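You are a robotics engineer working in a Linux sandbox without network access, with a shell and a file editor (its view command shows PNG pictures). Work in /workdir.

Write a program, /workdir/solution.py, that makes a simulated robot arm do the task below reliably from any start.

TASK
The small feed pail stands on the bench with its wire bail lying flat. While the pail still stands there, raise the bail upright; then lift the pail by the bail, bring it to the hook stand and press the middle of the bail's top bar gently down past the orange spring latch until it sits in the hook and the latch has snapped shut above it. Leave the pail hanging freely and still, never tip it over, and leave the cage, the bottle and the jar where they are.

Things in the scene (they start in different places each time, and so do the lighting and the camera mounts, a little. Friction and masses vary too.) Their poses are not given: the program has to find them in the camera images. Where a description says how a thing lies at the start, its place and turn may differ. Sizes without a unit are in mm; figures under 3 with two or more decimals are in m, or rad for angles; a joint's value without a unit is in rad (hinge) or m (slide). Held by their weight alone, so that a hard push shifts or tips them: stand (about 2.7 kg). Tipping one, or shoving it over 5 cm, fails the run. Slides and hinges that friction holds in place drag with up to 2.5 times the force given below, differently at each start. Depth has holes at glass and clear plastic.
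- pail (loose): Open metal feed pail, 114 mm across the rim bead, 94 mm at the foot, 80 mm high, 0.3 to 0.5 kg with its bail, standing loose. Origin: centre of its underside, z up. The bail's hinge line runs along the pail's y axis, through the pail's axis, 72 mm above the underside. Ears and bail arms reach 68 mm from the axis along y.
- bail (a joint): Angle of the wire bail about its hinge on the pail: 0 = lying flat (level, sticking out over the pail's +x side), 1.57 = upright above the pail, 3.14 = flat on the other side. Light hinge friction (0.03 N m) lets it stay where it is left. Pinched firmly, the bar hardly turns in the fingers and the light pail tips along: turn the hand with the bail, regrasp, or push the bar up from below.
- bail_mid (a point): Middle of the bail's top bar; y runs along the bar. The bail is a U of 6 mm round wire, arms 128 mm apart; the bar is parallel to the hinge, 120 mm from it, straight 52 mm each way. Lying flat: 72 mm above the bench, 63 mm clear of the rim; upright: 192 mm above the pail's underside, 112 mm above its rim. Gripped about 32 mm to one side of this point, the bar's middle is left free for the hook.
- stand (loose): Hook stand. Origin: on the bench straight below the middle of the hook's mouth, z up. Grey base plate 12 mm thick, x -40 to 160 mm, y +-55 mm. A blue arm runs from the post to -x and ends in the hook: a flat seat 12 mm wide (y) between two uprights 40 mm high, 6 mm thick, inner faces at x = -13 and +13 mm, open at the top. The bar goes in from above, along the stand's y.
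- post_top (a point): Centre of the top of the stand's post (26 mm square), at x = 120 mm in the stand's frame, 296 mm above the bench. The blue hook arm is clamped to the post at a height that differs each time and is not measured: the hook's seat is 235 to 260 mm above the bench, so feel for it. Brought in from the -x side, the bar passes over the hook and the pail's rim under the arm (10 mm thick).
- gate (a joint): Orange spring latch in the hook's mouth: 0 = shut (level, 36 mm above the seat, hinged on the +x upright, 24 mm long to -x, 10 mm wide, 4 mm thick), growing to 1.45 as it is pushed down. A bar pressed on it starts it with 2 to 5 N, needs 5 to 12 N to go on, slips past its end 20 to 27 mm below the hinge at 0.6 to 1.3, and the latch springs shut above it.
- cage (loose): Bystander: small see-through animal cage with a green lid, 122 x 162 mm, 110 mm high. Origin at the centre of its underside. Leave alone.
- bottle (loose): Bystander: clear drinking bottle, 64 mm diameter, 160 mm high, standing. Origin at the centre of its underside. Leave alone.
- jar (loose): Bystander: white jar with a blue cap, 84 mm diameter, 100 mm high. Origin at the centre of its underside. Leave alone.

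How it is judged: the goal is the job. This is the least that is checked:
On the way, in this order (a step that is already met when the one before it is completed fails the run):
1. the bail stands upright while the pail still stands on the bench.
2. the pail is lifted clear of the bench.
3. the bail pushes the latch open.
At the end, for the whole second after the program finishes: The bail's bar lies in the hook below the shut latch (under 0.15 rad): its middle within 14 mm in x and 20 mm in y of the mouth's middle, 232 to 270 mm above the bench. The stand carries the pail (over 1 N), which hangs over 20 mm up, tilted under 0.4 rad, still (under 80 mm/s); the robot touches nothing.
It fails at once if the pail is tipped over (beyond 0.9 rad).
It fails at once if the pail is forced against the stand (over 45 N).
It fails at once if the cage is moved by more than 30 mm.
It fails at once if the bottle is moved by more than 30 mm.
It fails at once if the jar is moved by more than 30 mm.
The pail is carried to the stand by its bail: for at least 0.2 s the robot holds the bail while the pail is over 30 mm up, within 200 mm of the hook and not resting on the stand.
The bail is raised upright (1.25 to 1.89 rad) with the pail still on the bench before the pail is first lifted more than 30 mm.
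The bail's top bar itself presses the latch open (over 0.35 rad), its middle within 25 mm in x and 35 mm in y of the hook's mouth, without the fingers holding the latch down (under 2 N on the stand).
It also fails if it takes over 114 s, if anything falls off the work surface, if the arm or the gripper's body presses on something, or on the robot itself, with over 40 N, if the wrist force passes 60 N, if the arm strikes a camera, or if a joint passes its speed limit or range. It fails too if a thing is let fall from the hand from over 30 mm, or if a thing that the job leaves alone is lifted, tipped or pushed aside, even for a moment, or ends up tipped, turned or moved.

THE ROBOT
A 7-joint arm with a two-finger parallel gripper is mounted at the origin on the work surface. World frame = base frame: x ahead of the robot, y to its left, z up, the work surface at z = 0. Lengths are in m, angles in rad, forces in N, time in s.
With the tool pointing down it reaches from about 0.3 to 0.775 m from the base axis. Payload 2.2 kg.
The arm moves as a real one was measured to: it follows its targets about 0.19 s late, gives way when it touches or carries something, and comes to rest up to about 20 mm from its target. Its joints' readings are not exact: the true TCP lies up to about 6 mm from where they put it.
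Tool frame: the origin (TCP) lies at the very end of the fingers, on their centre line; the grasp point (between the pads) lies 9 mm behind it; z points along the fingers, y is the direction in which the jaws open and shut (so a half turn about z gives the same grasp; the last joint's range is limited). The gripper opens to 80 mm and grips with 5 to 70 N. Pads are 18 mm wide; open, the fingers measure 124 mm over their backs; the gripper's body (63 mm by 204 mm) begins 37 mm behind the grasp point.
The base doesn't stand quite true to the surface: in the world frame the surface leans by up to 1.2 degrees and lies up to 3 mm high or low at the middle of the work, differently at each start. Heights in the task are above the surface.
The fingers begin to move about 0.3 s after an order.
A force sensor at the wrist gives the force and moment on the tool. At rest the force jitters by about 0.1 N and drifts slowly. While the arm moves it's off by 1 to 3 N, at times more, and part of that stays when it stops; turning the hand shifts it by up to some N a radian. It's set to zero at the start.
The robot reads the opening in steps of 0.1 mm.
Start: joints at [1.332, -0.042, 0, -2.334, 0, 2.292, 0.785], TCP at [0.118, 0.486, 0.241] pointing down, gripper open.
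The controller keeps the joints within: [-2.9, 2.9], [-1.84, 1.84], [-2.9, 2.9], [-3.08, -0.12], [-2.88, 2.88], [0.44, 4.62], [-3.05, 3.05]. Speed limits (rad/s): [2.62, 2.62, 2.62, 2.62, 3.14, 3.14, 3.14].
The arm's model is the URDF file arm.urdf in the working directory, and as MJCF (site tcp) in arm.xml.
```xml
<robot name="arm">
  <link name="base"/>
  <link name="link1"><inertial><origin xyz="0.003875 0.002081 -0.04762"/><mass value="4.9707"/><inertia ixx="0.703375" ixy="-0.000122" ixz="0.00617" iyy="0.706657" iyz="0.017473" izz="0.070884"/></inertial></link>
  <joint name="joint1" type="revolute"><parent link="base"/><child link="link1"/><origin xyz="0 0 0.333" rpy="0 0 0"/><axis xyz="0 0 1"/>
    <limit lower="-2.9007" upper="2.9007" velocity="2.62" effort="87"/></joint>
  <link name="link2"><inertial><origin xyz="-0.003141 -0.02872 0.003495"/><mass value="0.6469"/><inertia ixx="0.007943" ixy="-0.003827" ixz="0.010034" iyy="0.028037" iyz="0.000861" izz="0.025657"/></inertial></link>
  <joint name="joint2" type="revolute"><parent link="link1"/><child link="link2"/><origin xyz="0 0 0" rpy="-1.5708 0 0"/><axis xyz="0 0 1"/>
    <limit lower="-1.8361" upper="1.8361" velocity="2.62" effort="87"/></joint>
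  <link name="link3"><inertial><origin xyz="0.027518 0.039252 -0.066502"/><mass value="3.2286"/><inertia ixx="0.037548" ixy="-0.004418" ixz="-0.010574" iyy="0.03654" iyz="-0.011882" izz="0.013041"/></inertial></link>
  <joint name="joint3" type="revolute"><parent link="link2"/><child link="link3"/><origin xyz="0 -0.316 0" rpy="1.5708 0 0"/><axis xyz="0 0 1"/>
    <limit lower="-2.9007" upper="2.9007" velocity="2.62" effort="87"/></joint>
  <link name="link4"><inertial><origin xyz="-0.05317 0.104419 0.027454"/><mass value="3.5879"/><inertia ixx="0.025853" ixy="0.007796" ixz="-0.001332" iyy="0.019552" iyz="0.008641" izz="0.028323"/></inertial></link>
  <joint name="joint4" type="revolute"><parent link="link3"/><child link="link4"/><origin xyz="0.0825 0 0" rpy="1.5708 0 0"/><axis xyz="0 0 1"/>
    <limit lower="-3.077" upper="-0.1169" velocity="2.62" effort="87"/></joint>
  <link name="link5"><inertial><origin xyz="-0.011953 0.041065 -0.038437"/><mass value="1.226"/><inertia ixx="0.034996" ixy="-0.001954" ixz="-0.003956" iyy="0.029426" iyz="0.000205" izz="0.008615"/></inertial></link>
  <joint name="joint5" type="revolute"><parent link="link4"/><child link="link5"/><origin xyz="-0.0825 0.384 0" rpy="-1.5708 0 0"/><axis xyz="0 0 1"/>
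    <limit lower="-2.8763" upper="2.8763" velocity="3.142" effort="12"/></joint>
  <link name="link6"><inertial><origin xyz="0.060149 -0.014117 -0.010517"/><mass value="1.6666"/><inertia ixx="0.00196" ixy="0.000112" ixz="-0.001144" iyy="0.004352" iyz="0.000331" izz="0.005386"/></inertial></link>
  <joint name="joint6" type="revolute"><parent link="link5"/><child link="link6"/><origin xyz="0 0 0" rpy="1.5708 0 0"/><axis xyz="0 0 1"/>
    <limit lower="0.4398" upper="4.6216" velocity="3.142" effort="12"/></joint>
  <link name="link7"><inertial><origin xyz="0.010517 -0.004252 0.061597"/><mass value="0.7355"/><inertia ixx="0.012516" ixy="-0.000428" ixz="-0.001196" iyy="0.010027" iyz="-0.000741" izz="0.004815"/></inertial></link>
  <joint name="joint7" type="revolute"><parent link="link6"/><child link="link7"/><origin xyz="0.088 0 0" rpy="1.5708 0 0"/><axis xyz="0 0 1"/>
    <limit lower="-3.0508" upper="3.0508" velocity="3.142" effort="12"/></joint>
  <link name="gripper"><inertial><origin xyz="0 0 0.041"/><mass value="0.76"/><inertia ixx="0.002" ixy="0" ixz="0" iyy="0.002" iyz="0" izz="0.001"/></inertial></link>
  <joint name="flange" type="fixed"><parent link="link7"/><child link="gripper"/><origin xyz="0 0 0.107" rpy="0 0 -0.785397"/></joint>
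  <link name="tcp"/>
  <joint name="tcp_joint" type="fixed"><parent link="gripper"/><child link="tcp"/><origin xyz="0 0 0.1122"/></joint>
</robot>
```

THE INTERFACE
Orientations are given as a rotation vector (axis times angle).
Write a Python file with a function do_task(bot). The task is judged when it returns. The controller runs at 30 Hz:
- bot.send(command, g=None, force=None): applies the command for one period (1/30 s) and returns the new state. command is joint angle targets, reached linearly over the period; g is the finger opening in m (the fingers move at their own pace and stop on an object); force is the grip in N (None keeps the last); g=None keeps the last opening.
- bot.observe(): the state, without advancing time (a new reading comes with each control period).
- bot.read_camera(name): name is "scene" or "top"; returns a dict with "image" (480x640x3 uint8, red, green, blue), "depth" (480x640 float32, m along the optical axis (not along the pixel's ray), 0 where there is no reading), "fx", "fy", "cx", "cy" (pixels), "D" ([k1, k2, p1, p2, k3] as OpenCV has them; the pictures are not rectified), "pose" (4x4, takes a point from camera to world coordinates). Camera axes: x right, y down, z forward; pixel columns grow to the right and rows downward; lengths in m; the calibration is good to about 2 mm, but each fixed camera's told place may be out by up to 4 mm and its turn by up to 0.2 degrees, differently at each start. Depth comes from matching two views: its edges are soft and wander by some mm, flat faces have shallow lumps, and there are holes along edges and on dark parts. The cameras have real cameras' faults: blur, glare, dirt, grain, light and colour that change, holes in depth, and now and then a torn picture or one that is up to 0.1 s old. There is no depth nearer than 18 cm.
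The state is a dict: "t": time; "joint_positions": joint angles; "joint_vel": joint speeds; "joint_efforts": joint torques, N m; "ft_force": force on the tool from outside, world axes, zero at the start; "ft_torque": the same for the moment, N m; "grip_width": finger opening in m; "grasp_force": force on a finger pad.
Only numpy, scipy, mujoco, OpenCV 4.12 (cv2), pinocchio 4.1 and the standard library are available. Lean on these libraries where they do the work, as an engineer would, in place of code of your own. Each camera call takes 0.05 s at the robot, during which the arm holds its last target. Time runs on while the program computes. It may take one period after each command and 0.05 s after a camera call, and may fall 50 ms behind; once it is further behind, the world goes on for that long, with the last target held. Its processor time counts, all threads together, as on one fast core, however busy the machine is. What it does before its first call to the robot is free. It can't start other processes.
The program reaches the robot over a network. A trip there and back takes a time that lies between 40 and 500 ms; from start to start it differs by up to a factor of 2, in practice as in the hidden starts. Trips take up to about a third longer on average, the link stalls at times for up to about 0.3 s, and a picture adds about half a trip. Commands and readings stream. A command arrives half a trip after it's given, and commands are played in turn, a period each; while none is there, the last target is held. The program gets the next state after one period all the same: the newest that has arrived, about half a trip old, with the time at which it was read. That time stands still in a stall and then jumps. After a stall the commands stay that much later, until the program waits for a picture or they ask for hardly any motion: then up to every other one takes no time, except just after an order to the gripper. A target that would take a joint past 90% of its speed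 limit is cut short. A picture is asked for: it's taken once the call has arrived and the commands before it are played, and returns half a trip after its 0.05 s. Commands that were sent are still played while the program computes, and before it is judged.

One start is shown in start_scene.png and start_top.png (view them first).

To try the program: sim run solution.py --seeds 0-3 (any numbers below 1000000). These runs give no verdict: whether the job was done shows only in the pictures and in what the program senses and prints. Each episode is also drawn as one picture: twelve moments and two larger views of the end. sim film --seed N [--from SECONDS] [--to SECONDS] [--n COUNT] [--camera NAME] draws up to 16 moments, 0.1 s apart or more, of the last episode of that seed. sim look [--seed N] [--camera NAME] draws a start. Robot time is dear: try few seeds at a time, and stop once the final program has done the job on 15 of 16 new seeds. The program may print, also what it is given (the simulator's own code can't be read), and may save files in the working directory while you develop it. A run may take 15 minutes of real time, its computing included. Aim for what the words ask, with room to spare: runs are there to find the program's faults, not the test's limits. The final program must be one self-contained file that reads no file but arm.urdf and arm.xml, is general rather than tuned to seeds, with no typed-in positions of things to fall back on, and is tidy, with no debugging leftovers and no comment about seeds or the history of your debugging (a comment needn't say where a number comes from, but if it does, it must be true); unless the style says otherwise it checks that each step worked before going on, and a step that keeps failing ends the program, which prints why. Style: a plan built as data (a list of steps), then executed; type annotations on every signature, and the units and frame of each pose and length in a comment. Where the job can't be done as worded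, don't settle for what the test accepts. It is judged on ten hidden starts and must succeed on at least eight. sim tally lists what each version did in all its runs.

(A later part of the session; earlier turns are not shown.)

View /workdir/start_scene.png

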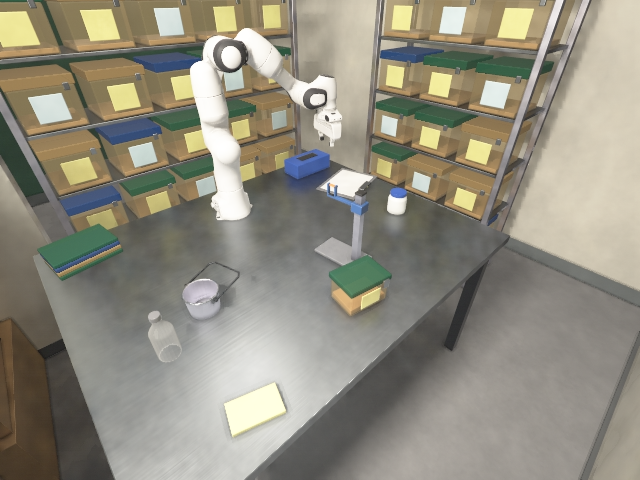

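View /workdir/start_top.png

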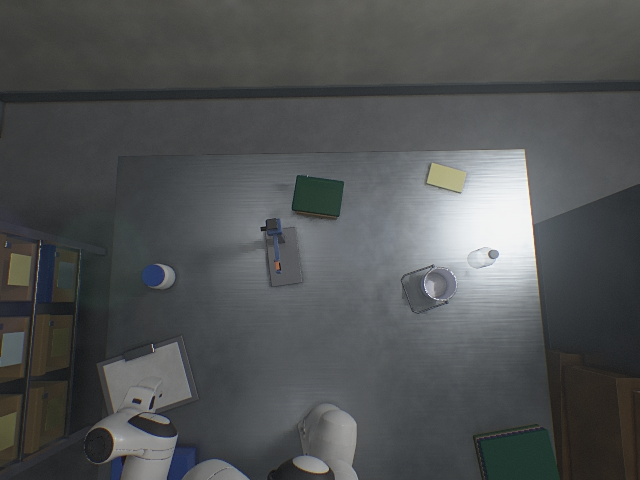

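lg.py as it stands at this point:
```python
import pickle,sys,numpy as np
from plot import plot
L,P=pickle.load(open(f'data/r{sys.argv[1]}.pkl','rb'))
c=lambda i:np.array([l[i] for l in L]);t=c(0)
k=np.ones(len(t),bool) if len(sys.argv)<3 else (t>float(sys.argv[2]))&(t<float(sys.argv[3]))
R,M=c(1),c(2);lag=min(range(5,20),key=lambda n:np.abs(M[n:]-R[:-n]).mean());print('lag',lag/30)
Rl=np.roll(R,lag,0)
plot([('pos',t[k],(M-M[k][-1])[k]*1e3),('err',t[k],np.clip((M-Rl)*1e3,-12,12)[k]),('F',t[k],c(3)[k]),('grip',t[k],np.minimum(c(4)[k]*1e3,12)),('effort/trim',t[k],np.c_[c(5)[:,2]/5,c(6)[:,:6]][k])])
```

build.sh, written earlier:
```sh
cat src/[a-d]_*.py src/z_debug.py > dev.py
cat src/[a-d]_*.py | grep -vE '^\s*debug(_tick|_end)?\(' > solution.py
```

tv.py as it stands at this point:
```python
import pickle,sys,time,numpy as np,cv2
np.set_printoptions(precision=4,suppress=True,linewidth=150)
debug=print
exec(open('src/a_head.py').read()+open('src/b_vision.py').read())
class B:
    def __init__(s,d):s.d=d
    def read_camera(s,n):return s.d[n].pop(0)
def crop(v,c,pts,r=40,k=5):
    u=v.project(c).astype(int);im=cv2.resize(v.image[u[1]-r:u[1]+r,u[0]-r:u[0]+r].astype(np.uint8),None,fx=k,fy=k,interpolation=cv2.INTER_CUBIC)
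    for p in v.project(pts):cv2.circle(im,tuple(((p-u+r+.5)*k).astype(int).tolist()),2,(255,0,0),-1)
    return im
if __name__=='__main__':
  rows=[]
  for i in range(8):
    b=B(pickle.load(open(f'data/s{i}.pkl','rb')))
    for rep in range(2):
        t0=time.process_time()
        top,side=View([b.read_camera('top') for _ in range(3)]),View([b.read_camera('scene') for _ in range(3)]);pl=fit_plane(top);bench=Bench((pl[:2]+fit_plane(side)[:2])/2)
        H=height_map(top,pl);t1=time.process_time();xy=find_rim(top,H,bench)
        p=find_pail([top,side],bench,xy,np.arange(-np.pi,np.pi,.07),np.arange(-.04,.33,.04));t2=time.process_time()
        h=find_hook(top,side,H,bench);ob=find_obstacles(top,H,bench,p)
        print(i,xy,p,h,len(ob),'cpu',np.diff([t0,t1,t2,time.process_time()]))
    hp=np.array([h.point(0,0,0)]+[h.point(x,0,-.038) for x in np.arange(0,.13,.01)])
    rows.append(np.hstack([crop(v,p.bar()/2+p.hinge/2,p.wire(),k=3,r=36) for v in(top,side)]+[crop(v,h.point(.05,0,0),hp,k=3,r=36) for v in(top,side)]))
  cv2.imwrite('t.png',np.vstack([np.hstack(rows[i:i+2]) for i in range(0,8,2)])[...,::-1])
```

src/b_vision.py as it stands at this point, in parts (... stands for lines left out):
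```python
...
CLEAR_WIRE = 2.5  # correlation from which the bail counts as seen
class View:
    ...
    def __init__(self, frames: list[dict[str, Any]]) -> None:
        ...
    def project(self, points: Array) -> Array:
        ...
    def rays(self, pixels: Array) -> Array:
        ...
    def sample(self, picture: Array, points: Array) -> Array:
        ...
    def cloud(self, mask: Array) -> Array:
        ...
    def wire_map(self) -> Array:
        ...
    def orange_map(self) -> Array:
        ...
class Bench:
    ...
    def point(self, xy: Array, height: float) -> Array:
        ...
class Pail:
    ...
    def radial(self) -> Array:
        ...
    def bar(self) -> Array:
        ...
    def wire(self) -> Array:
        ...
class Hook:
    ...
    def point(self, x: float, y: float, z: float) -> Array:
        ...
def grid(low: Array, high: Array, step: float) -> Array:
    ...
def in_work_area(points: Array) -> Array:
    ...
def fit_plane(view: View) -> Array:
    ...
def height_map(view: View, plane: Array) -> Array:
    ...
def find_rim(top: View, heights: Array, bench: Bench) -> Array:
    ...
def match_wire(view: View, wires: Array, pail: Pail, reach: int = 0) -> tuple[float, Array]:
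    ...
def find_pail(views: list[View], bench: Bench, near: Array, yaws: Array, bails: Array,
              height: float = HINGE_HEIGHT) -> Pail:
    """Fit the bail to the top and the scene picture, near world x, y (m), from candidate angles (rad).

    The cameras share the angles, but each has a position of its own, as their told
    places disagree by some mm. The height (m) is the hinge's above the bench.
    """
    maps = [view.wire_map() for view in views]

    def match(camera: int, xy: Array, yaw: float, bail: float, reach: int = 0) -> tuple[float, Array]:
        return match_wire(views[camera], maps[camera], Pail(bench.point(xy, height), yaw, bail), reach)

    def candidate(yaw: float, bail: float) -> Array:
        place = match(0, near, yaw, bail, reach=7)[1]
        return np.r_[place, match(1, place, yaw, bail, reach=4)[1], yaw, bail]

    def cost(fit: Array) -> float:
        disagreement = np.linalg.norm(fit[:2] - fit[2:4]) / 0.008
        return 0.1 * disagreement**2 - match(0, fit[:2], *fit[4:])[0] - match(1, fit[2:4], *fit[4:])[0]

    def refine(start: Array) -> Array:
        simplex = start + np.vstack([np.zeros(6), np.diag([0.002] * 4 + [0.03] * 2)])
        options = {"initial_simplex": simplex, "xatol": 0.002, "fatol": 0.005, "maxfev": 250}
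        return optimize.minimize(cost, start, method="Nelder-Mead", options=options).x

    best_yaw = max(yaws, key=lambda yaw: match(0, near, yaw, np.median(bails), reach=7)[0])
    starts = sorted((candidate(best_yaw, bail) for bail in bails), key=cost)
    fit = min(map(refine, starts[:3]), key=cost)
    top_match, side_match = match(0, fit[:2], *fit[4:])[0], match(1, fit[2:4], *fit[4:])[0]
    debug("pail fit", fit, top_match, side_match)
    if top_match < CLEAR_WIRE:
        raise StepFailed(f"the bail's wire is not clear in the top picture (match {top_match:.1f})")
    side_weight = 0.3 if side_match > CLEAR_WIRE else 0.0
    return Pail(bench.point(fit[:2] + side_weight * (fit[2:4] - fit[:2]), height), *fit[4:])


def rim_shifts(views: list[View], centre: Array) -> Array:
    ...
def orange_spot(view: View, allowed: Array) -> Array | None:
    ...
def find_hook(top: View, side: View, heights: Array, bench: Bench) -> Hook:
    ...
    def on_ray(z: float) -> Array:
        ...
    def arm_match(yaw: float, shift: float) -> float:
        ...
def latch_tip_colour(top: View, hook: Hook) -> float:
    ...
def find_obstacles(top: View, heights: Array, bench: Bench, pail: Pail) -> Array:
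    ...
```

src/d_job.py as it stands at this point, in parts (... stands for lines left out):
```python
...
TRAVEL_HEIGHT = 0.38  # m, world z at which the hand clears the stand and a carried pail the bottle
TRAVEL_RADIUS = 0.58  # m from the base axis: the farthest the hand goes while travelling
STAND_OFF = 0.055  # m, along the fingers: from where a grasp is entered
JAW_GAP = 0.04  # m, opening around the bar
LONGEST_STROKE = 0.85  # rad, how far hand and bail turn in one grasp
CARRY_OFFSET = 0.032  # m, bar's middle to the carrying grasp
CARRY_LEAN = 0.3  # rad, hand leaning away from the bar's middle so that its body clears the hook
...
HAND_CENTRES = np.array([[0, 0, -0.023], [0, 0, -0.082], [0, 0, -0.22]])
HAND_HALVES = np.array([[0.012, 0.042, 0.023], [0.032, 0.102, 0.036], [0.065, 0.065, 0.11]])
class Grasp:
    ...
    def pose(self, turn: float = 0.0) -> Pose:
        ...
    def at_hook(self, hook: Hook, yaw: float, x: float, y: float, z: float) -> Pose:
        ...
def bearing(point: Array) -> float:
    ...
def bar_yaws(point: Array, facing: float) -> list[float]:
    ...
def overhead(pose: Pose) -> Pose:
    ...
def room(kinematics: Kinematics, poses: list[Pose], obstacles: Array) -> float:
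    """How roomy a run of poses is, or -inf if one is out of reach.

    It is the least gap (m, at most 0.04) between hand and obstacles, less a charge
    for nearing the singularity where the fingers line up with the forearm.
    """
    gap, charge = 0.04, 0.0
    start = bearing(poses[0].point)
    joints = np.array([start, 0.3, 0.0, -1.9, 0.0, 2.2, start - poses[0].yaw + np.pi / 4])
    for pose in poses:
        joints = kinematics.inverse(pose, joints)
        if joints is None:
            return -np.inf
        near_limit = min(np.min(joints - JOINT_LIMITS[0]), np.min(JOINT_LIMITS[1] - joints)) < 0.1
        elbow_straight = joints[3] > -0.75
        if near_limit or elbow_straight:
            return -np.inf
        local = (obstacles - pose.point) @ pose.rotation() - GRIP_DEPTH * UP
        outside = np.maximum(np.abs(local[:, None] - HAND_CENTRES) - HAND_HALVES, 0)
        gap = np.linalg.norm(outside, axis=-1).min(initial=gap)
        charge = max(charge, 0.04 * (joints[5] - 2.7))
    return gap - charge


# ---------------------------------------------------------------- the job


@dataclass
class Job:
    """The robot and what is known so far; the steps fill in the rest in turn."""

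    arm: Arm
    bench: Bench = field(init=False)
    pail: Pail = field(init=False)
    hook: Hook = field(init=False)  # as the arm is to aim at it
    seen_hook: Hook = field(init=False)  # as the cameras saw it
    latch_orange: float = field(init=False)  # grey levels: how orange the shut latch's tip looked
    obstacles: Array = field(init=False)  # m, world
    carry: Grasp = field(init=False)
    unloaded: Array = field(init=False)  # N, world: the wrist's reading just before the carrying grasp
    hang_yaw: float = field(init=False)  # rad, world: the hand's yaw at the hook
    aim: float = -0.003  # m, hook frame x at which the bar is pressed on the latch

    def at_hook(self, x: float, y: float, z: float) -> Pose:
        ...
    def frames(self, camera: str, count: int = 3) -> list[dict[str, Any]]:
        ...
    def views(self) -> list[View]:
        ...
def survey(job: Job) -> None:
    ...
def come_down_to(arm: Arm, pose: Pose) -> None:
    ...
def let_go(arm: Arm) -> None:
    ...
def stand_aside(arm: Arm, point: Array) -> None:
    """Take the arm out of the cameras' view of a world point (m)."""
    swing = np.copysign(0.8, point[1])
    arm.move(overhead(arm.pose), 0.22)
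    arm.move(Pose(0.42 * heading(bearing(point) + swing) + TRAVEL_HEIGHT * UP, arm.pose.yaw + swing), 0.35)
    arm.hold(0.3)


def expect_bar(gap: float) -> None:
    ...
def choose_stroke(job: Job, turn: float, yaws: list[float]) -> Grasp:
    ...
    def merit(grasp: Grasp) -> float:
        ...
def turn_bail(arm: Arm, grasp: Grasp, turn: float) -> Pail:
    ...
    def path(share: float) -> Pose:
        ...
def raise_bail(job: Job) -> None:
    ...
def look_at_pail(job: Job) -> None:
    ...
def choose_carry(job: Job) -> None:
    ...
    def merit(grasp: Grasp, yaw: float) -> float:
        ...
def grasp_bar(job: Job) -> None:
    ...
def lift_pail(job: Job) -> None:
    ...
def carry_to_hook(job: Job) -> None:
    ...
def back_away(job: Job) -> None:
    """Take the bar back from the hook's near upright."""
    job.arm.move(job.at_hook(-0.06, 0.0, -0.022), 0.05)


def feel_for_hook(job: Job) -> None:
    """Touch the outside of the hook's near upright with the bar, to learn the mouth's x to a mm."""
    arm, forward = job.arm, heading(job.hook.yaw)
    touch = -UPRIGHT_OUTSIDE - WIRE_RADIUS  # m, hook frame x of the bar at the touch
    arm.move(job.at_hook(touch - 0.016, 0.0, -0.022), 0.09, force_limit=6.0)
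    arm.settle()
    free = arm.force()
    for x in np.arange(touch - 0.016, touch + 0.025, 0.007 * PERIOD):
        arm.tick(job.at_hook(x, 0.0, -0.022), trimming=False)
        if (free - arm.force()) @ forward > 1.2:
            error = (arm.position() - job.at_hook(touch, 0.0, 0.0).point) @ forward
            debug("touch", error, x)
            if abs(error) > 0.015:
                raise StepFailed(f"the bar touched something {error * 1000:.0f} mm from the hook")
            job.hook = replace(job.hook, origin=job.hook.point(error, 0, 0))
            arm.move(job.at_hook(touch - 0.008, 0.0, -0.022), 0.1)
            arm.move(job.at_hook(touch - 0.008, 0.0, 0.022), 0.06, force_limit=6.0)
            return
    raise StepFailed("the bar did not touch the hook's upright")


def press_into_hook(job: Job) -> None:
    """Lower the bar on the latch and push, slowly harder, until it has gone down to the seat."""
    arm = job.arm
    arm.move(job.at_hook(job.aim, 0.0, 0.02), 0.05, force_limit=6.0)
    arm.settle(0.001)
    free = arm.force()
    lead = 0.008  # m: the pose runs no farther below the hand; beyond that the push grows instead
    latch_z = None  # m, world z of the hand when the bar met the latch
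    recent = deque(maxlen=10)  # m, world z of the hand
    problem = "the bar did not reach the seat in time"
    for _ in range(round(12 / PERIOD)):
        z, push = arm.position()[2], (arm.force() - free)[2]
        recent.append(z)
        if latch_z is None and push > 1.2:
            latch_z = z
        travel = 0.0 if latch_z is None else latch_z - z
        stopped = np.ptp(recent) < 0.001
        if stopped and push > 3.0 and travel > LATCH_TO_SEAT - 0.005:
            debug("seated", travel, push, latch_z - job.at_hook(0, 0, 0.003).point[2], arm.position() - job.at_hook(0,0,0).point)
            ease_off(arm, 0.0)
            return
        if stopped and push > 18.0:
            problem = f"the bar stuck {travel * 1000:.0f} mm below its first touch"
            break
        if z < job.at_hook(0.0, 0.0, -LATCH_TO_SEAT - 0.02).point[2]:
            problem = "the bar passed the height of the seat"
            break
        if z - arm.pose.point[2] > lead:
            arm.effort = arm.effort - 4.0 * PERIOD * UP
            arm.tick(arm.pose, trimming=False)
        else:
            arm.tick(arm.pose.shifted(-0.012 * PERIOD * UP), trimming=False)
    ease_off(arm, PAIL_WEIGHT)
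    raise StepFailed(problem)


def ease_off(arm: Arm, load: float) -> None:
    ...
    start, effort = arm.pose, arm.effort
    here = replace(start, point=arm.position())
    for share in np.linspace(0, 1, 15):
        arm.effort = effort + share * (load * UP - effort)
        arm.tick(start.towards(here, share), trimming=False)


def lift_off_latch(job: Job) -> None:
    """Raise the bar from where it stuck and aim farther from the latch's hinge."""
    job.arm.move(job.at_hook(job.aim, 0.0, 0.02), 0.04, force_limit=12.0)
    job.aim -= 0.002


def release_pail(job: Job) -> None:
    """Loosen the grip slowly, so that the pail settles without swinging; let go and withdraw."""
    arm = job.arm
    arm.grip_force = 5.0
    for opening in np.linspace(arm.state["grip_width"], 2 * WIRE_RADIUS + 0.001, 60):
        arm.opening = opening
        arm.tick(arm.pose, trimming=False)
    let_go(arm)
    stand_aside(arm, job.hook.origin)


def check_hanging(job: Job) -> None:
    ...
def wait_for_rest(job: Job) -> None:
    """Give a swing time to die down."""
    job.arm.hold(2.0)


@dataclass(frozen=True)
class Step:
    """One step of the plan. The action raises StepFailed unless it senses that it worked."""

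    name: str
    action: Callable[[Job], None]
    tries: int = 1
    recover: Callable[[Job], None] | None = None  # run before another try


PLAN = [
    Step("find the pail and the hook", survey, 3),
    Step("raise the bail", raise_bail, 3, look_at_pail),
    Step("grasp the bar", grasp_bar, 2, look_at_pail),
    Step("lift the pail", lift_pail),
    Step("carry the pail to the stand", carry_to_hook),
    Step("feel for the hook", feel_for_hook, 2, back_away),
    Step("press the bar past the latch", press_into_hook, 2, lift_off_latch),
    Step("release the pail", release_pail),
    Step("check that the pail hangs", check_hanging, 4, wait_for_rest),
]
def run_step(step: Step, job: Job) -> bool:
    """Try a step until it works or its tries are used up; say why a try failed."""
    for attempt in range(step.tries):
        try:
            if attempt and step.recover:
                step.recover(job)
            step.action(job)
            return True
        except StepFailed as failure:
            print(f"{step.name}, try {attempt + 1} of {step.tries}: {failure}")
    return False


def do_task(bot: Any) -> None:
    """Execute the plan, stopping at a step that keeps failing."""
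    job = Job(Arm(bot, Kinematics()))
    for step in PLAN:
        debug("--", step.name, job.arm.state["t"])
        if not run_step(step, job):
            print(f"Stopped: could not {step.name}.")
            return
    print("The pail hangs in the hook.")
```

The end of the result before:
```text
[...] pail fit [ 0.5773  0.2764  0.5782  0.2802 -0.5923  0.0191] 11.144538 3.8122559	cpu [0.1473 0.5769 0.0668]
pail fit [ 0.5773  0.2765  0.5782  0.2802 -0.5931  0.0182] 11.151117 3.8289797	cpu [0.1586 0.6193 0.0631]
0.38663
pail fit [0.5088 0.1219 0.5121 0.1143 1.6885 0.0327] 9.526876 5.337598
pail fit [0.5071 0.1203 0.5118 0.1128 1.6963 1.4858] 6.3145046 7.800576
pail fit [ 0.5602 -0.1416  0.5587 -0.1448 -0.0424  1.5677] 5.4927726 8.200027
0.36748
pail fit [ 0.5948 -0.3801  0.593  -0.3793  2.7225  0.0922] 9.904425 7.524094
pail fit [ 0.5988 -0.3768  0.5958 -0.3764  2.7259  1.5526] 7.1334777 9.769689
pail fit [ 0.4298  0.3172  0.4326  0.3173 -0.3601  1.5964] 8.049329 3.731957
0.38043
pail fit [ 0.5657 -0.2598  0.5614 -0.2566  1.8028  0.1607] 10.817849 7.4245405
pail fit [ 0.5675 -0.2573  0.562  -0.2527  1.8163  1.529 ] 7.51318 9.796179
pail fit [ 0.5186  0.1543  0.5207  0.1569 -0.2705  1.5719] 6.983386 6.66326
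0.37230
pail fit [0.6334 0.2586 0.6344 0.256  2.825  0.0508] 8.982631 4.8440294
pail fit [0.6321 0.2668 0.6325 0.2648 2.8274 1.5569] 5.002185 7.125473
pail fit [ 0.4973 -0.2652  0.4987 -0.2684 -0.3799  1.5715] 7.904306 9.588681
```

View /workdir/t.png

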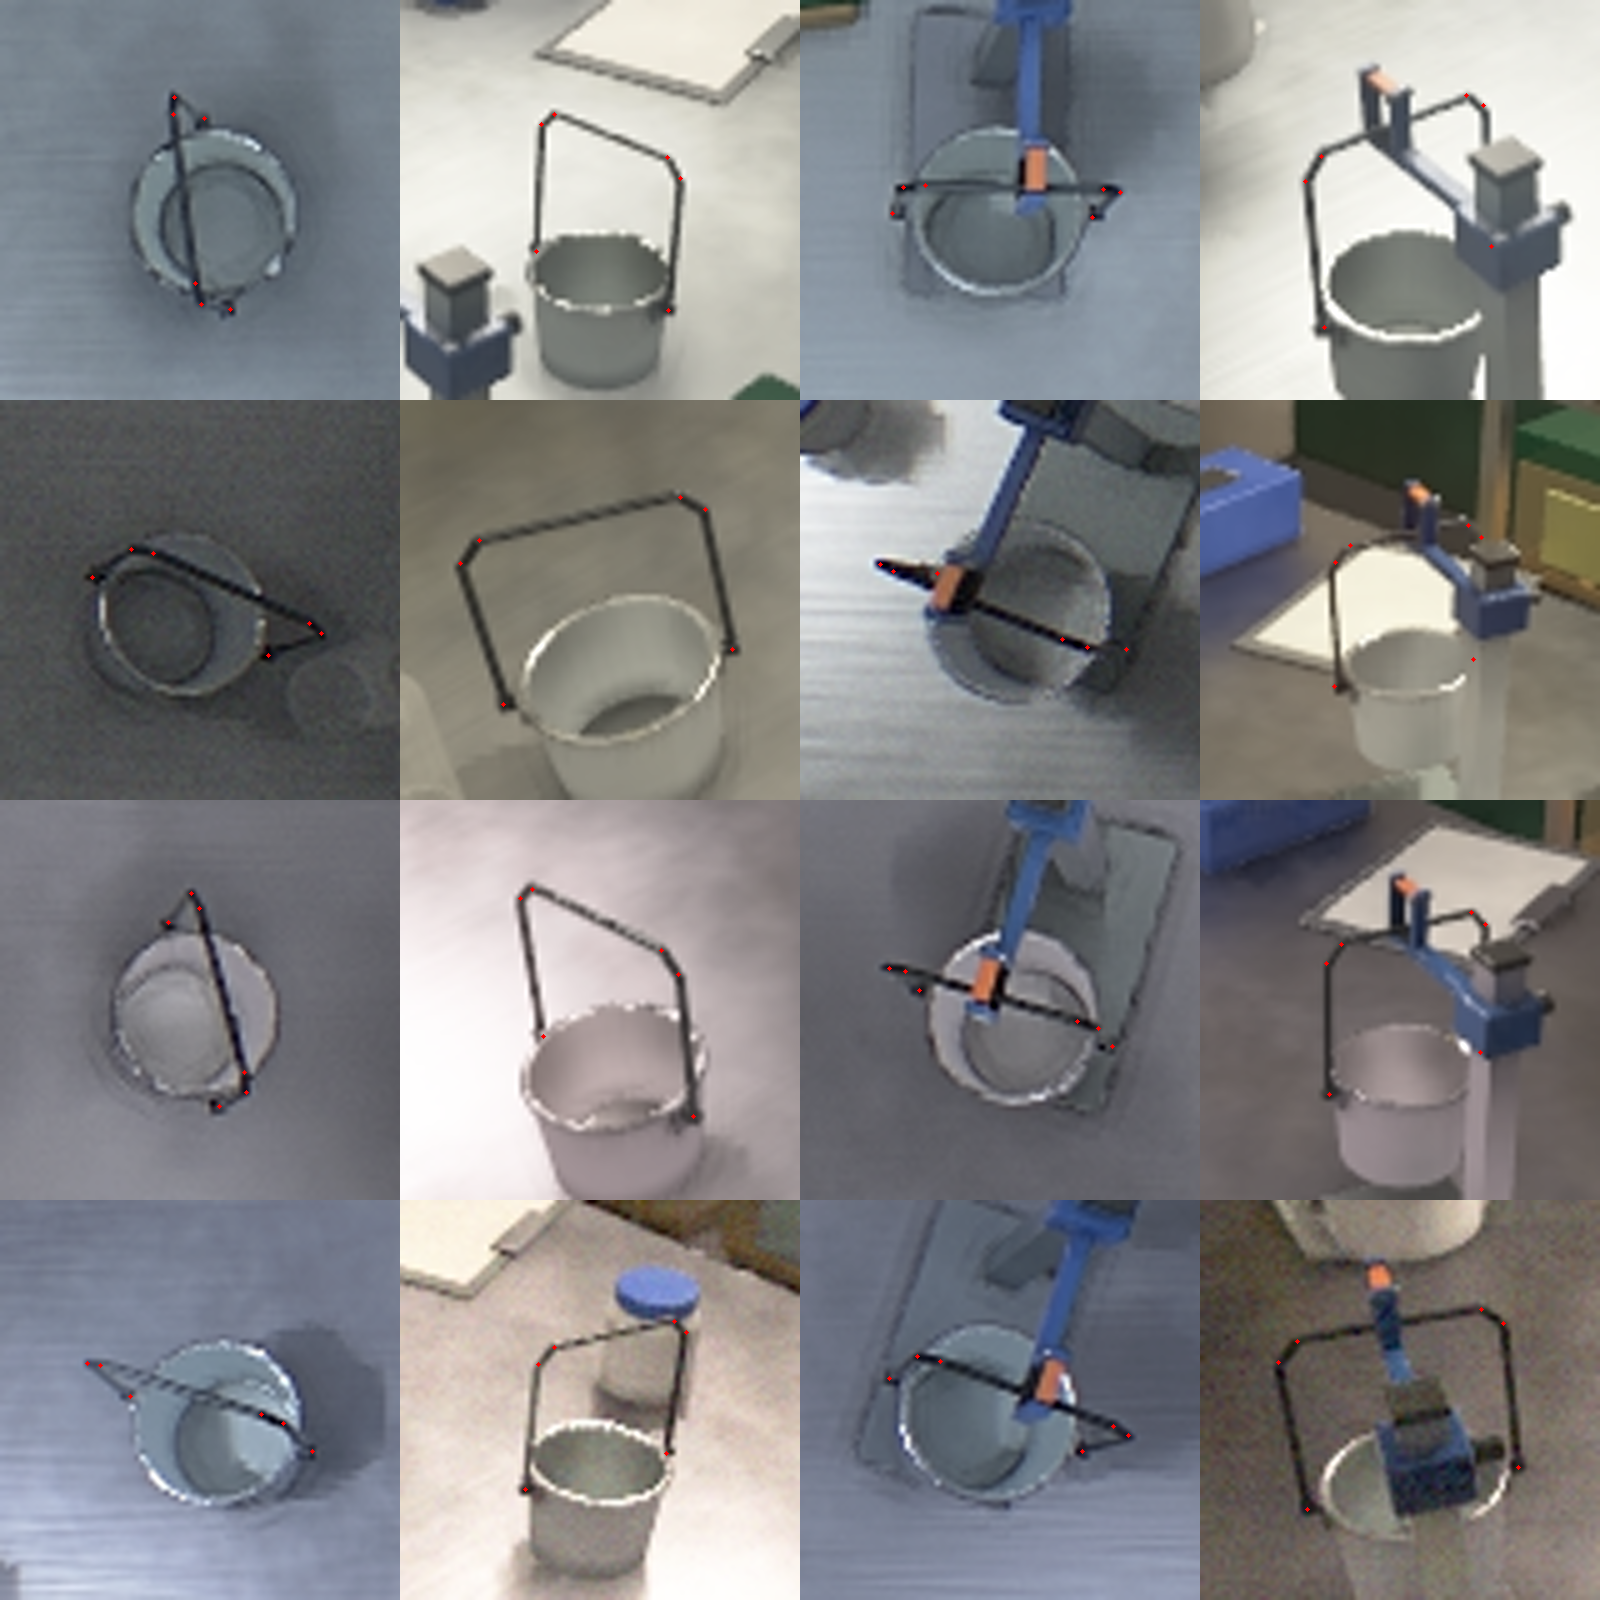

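```bash
cd /workdir; python - <<'E'
s=open('src/b_vision.py').read()
s=s.replace("    best_yaw = max(yaws, key=lambda yaw: match(0, near, yaw, np.median(bails), reach=7)[0])","    best_yaw, _ = max(itertools.product(yaws, bails[2::4]), key=lambda angles: match(0, near, *angles, reach=7)[0])")
open('src/b_vision.py','w').write(s)
s=open('src/d_job.py').read()
s=s.replace('''    swing = np.copysign(0.8, point[1])
    arm.move(overhead(arm.pose), 0.22)
    arm.move(Pose(0.42 * heading(bearing(point) + swing) + TRAVEL_HEIGHT * UP, arm.pose.yaw + swing), 0.35)
''','''    aside = bearing(point) + np.copysign(0.8, point[1])
    arm.move(overhead(arm.pose), 0.22)
    yaw = arm.pose.yaw + aside - bearing(arm.pose.point)
    arm.move(Pose(0.42 * heading(aside) + TRAVEL_HEIGHT * UP, yaw), 0.35)
''')
s=s.replace('''    aim: float = -0.003  # m, hook frame x at which the bar is pressed on the latch
''','')
s=s.replace('''# ---------------------------------------------------------------- the job

''','''# ---------------------------------------------------------------- the job

FEELING_Z = -0.022  # m, hook frame: the bar level with the middle of the uprights
PASSING_Z = 0.022  # m, hook frame: the bar over the uprights, the rim under the blue arm
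PRESSING_X = -0.003  # m, hook frame: a little towards the latch's free end
LAST_RETRY = 100.0  # s after which no step is tried again

''')
s=s.replace("0.0, -0.022)","0.0, FEELING_Z)").replace("0.0, 0.022)","0.0, PASSING_Z)")
s=s.replace("arm.move(job.at_hook(job.aim, 0.0, 0.02), 0.05","arm.move(job.at_hook(PRESSING_X, 0.0, PASSING_Z), 0.05")
a=s.index('def lift_off_latch');b=s.index('def release_pail')
s=s[:a]+'''def feel_again(job: Job) -> None:
    """Raise the bar from where it stuck, take it back out and feel for the hook anew."""
    job.arm.move(job.at_hook(PRESSING_X, 0.0, PASSING_Z), 0.04, force_limit=12.0)
    job.arm.move(job.at_hook(-0.05, 0.0, PASSING_Z), 0.06, force_limit=6.0)
    back_away(job)
    feel_for_hook(job)


'''+s[b:]
s=s.replace("2, lift_off_latch","2, feel_again").replace("job.at_hook(-0.06, 0.0, FEELING_Z)","job.at_hook(-0.05, 0.0, FEELING_Z)")
s=s.replace('''        if latch_z is None and push > 1.2:
            latch_z = z
''','''        hardest = max(hardest, push)
        if hardest < 2.5 and push < 0.6:
            latch_z = None  # a first touch that does not last was noise
        elif latch_z is None and push > 1.2:
            latch_z = z
''').replace("    recent = deque(maxlen=10)","    hardest = 0.0  # N, greatest push so far\n    recent = deque(maxlen=10)")
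s=s.replace('''        if stopped and push > 3.0 and travel > LATCH_TO_SEAT - 0.005:
            debug("seated", travel,''','''        deep = travel > LATCH_TO_SEAT - 0.005 and z < job.at_hook(0.0, 0.0, -LATCH_TO_SEAT / 2).point[2]
        if stopped and deep and push > 3.0:
            debug("seated", hardest, travel,''')
s=s.replace('''            print(f"{step.name}, try {attempt + 1} of {step.tries}: {failure}")
''','''            print(f"{step.name}, try {attempt + 1} of {step.tries}: {failure}")
        if job.arm.bot.observe()["t"] > LAST_RETRY:
            print("No time is left for another try.")
            break
''')
s=s.replace('Stopped: could not {step.name}.','Stopped: the step \'{step.name}\' failed.')
open('src/d_job.py','w').write(s)
E
sh build.sh; sim run dev.py --seeds 6-11 | grep -vE "rim|latch \[|arm |-- "
```

```text
seed 6: ran (72.31 s, 1.52 s of it while the program computed)
  peaks (forces smoothed over 0.04 s; joint_speed as a share of its limit): {'wrist_N': 5.41, 'joint_speed': 0.32}
  printed:
    pail fit [ 0.5189 -0.1898  0.5165 -0.1854 -1.4097  0.0082] 10.8877 7.5468
    Pail(hinge=array([ 0.5182, -0.1885,  0.0714]), yaw=-1.4097484618778364, bail=0.008202531766373512) Hook(origin=array([0.5121, 0.3216, 0.2812]), yaw=-0.13380717915530876)
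    strokes [ 0.0296  0.0353  0.0364  0.0188 -0.0079]
    stroke 0.3906 0.7813 0.0 [ 0.6501  0.0522 -0.0335]
    strokes [0.032  0.036  0.0399 0.036  0.0321]
    stroke 0.3906 0.7813 0.002 [ 1.0043 -0.5123  2.5387]
    pail fit [ 0.5105 -0.1818  0.5103 -0.1784 -1.4231  1.522 ] 7.7839 7.23
    carry [0.0358 0.0351]
    stroke 0.0488 0.0488 0.0003 [-0.7765 -0.53    1.0396]
    weight 3.9292
    touch 0.0074 -0.0086
    seated 7.1844 0.0385 3.1826 -0.001 [-0.0042 -0.0002 -0.0365]
    orange 70.712 64.5664
    pail fit [ 0.5077  0.322   0.509   0.3253 -0.1425  1.5726] 6.9694 7.0603
    hang -0.0044 0.0008 [[0.0, -1.0, 0.0, 0.0, -1.0], [0.0, -1.0, 0.0, 0.0, -1.0]]
    The pail hangs in the hook.
    log 0.42018
seed 7: ran (74.8 s, 1.65 s of it while the program computed)
  peaks (forces smoothed over 0.04 s; joint_speed as a share of its limit): {'wrist_N': 5.13, 'joint_speed': 0.36}
  printed:
    pail fit [ 0.5773  0.2765  0.5783  0.2802 -0.5925  0.0188] 11.1495 3.8272
    Pail(hinge=array([0.5776, 0.2776, 0.0771]), yaw=-0.5925012014869674, bail=0.018781139780718572) Hook(origin=array([ 0.5001, -0.2539,  0.2862]), yaw=0.22825644257197383)
    strokes [0.0321 0.036  0.0399   -inf   -inf]
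    stroke 0.388 0.776 0.0 [-0.2759  0.5672 -0.7579]
    strokes [0.0321 0.036  0.0399 0.036    -inf]
    stroke 0.388 0.776 0.0007 [-0.0548  0.2358  0.9276]
    pail fit [ 0.5595  0.2789  0.5627  0.2815 -0.5901  1.474 ] 6.8887 5.024
    carry [0.0368 0.0338 0.0368 0.0338]
    stroke 0.0968 0.0968 0.0 [0.3112 0.1821 0.005 ]
    weight 3.258
    touch 0.0038 -0.0133
    seated 7.0882 0.0384 3.0854 0.0002 [-0.0049  0.0003 -0.0353]
    orange 65.9127 65.3473
    pail fit [ 0.4943 -0.2468  0.4973 -0.2471  0.2441  1.5813] 7.6619 6.9958
    hang -0.0044 0.0079 [[0.0, 0.0, 0.0, 0.0, 0.0], [0.0, 0.0, 0.0, 0.0, 0.0]]
    The pail hangs in the hook.
    log 0.34689
seed 8: ran (70.08 s, 1.48 s of it while the program computed)
  peaks (forces smoothed over 0.04 s; joint_speed as a share of its limit): {'wrist_N': 5.27, 'joint_speed': 0.41}
  printed:
    pail fit [ 0.4528 -0.1453  0.456  -0.1457  0.4281 -0.0267] 10.3292 5.2805
    Pail(hinge=array([ 0.4538, -0.1454,  0.0727]), yaw=0.42814381018202413, bail=-0.026744539057662164) Hook(origin=array([0.5507, 0.1446, 0.2757]), yaw=-0.09959021174396969)
    strokes [0.004  0.0235 0.0315 0.0241 0.0063 0.0036 0.0231 0.031  0.0236 0.0059]
    stroke 0.3994 0.7988 -0.0002 [-0.1286 -0.1712 -1.4102]
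    strokes [  -inf 0.0334 0.0364 0.0346 0.0306]
    stroke 0.3994 0.7988 0.0 [ 0.113  -0.5412  0.5519]
    pail fit [ 0.447  -0.1428  0.4558 -0.1443  0.4338  1.5297] 6.7533 8.0317
    carry [0.0374 0.03   0.0374 0.03  ]
    stroke 0.0411 0.0411 0.0 [0.007  0.243  0.7974]
    weight 3.4576
    touch 0.0041 -0.0128
    seated 7.0347 0.0385 3.1281 0.0057 [-0.0047 -0.0006 -0.0298]
    orange 53.4493 54.5354
    pail fit [ 0.5462  0.1435  0.5473  0.1464 -0.106   1.5634] 8.0557 7.2088
    hang -0.0033 -0.0007 [[0.0, 0.0, 0.0, 0.0, 0.0], [0.0, -1.0, -1.0, 0.0, -1.0]]
    The pail hangs in the hook.
    log 0.40376
seed 9: ran (68.44 s, 1.71 s of it while the program computed)
  peaks (forces smoothed over 0.04 s; joint_speed as a share of its limit): {'wrist_N': 4.93, 'joint_speed': 0.52}
  printed:
    pail fit [ 0.5707  0.425   0.5602  0.4291 -1.7838  0.1193] 7.4135 6.4054
    Pail(hinge=array([0.5676, 0.4262, 0.0687]), yaw=-1.7837955782820427, bail=0.11926921726115314) Hook(origin=array([ 0.4982, -0.2087,  0.2994]), yaw=0.32302792712081085)
    strokes [  -inf 0.0349 0.0348 0.03   0.0303   -inf 0.0347 0.0346 0.0299   -inf]
    stroke 0.1814 0.7258 0.0 [ 0.0413  0.4104 -0.6359]
    strokes [  -inf   -inf 0.0385 0.0343 0.0312]
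    stroke 0.3629 0.7258 -0.0002 [-0.4972 -0.7128 -1.0738]
    pail fit [ 0.5698  0.4259  0.5616  0.4287 -1.7927  1.582 ] 7.765 6.5067
    carry [  -inf   -inf 0.0332 0.027  0.0342 0.0364   -inf   -inf]
    stroke -0.0112 -0.0112 0.0003 [-0.9608 -0.3801  1.2163]
    weight 4.5324
    touch -0.0013 -0.02
    seated 7.4342 0.0385 3.1601 0.0017 [-0.0054  0.     -0.0338]
    orange 72.5156 77.6006
    pail fit [ 0.4918 -0.207   0.4868 -0.2081  0.3216  1.5593] 7.1443 9.7592
    hang -0.0057 0.0038 [[0.0, 0.0, 0.0, 0.0, 0.0], [0.0, 0.0, 0.0, 0.0, 0.0]]
    The pail hangs in the hook.
    log 0.39025
seed 10: ran (68.22 s, 1.43 s of it while the program computed)
  peaks (forces smoothed over 0.04 s; joint_speed as a share of its limit): {'wrist_N': 5.36, 'joint_speed': 0.37}
  printed:
    pail fit [ 0.5408 -0.3268  0.5394 -0.3212  0.2435  0.101 ] 8.2545 8.3776
    Pail(hinge=array([ 0.5404, -0.3251,  0.0685]), yaw=0.24352586624059636, bail=0.10097836234786303) Hook(origin=array([0.4188, 0.1289, 0.2847]), yaw=0.26200014856595777)
    strokes [0.0205 0.03     -inf   -inf   -inf 0.0202 0.0298   -inf   -inf   -inf]
    stroke 0.1837 0.7349 0.0 [ 0.8094 -0.5714 -0.5288]
    strokes [0.0293 0.0336 0.0385   -inf   -inf]
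    stroke 0.3675 0.7349 0.0008 [ 1.1977 -0.6351  1.3507]
    pail fit [ 0.5354 -0.322   0.5362 -0.319   0.2481  1.5421] 7.9017 9.5401
    carry [0.0384 0.0322 0.029  0.0353 0.0384 0.0322 0.029  0.0353]
    stroke 0.0287 0.0287 0.0001 [-0.1356  0.7438  1.041 ]
    weight 4.4972
    touch 0.0037 -0.0158
    seated 7.4566 0.0385 3.1198 -0.0018 [-0.0053 -0.002  -0.0373]
    orange 76.6504 81.8307
    pail fit [0.4154 0.1221 0.4193 0.1228 0.2579 1.5794] 6.7854 7.8199
    hang -0.005 -0.0058 [[0.0, 2.0, 0.0, 1.0, 1.0], [0.0, -3.0, 0.0, -2.0, -1.0]]
    The pail hangs in the hook.
    log 0.41812
seed 11: ran (68.9 s, 1.77 s of it while the program computed)
  peaks (forces smoothed over 0.04 s; joint_speed as a share of its limit): {'wrist_N': 5.14, 'joint_speed': 0.54}
  printed:
    pail fit [ 0.6017 -0.1688  0.6061 -0.1726  3.0136  0.0166] 6.9049 7.049
    Pail(hinge=array([ 0.603 , -0.17  ,  0.0738]), yaw=3.0136168880576397, bail=0.016622191224436426) Hook(origin=array([0.4556, 0.2011, 0.2802]), yaw=-0.2933107179524521)
    strokes [0.0294 0.0215 0.0131 0.0207 0.0134 0.0306 0.0227 0.0143   -inf   -inf]
    stroke 0.0 0.7771 -0.0027 [ 0.6791  0.1141 -1.4662]
    strokes [   -inf  0.0323  0.025   0.0178 -0.0112]
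    stroke 0.1943 0.7771 -0.0035 [ 0.2906  0.1181 -1.5624]
    pail fit [ 0.5993 -0.1651  0.6052 -0.1701  3.0331  1.5443] 5.3092 10.3011
    carry [0.0295 0.038  0.0295 0.038 ]
    stroke 0.0265 0.0265 0.0 [ 0.0601 -0.0447 -0.6276]
    weight 3.6493
    touch 0.0102 -0.0081
    seated 7.1683 0.0385 3.0366 0.0046 [-0.0052  0.0006 -0.0309]
    orange 43.9075 41.613
    pail fit [ 0.4534  0.196   0.4533  0.1959 -0.2902  1.6049] 5.0885 6.1762
    hang -0.0048 -0.0056 [[0.0, 0.0, 1.0, 0.0, 0.0], [0.0, 0.0, 3.0, -1.0, 2.0]]
    The pail hangs in the hook.
    log 0.35868
seed 6 drawn, picture: /workdir/pics/film_23_6.png
seed 7 drawn, picture: /workdir/pics/film_23_7.png
seed 8 drawn, picture: /workdir/pics/film_23_8.png
seed 9 drawn, picture: /workdir/pics/film_23_9.png
seed 10 drawn, picture: /workdir/pics/film_23_10.png
seed 11 drawn, picture: /workdir/pics/film_23_11.png
6 run
```

```bash
cd /workdir; python lg.py 0.34689 7 30; sim film --seed 7 --from 11 --to 26 --n 16 --camera scene
```

View /workdir/p.png

```text
lag 0.3333333333333333
picture: /workdir/pics/part_1_7.png
```

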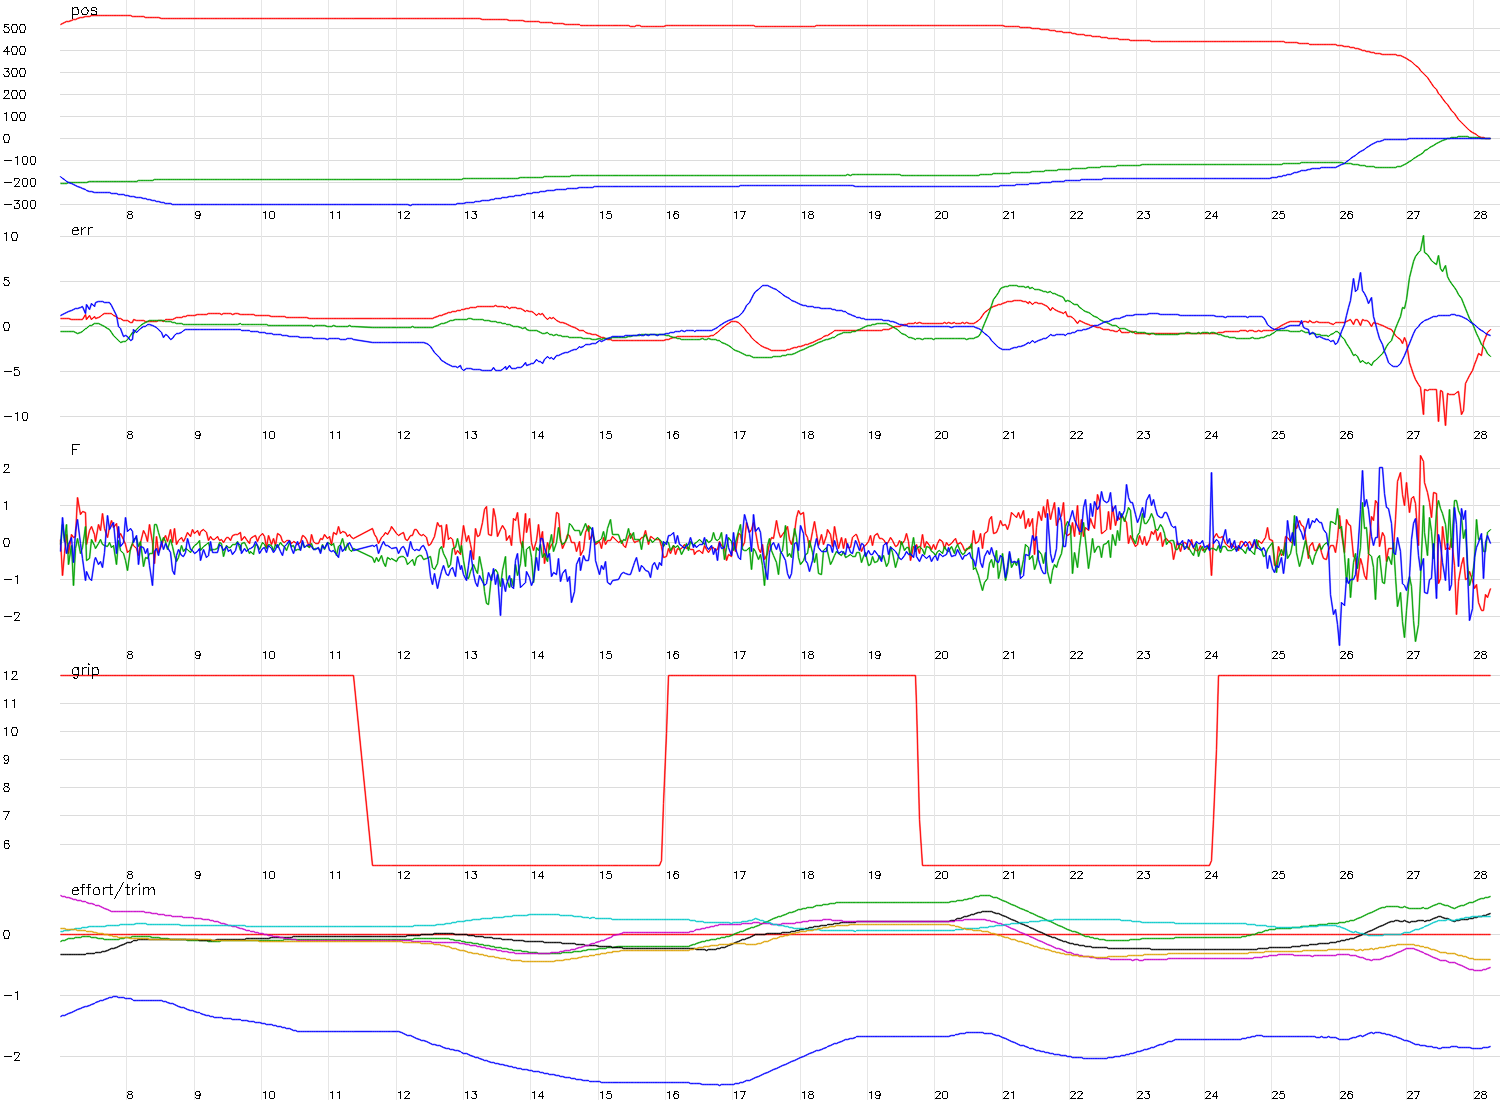

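```bash
cd /workdir; cat > zf.py <<'E'
import cv2,sys,numpy as np
im=cv2.imread(sys.argv[1]);print(im.shape);x0,y0,x1,y1=map(float,sys.argv[2:6]);H,W=im.shape[0]//4,im.shape[1]//4
T=[cv2.resize(im[r*H:(r+1)*H,c*W:(c+1)*W][int(y0*H):int(y1*H),int(x0*W):int(x1*W)],(380,340),interpolation=cv2.INTER_CUBIC) for r in range(4) for c in range(4)]
cv2.imwrite('t.png',np.vstack([np.hstack(T[i:i+4]) for i in range(0,16,4)]))
E
python zf.py pics/part_1_7.png .48 .3 .68 .55
```

View /workdir/t.png

```text
(900, 1200, 3)
```

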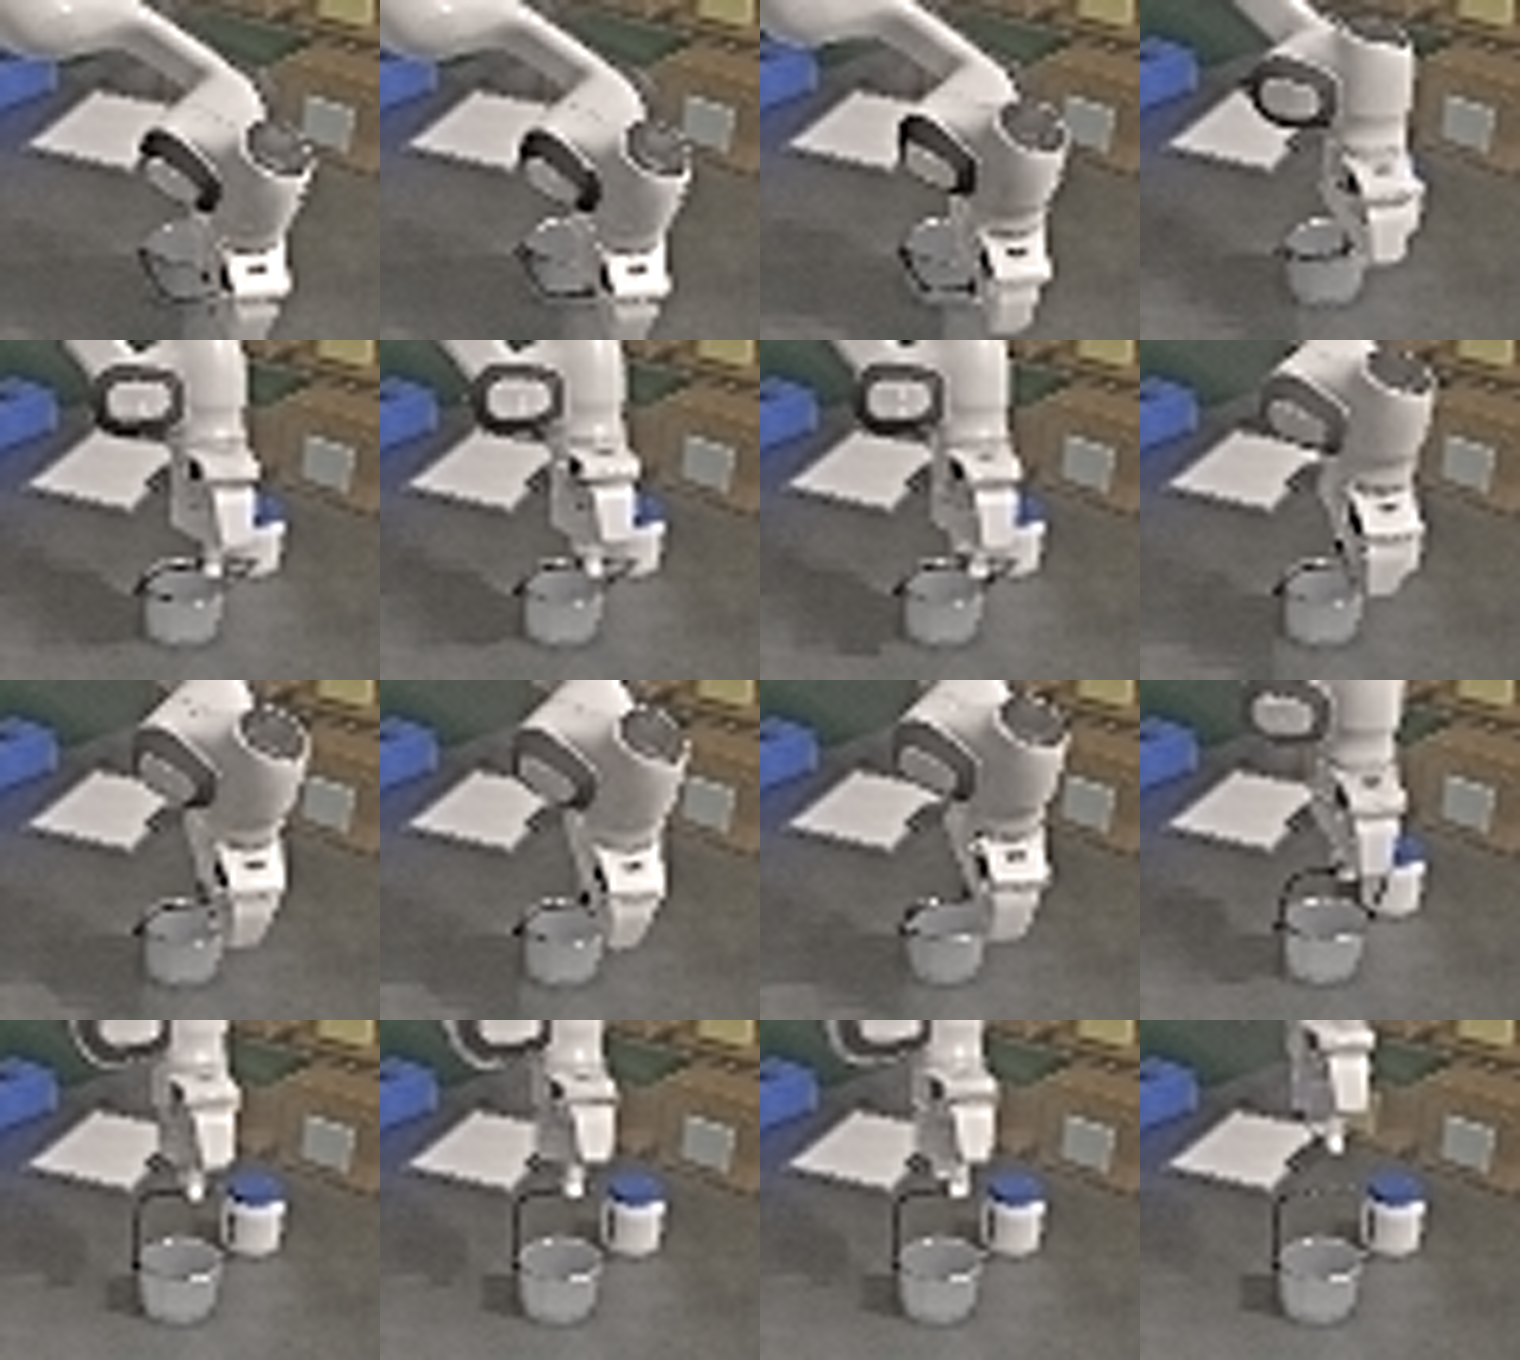

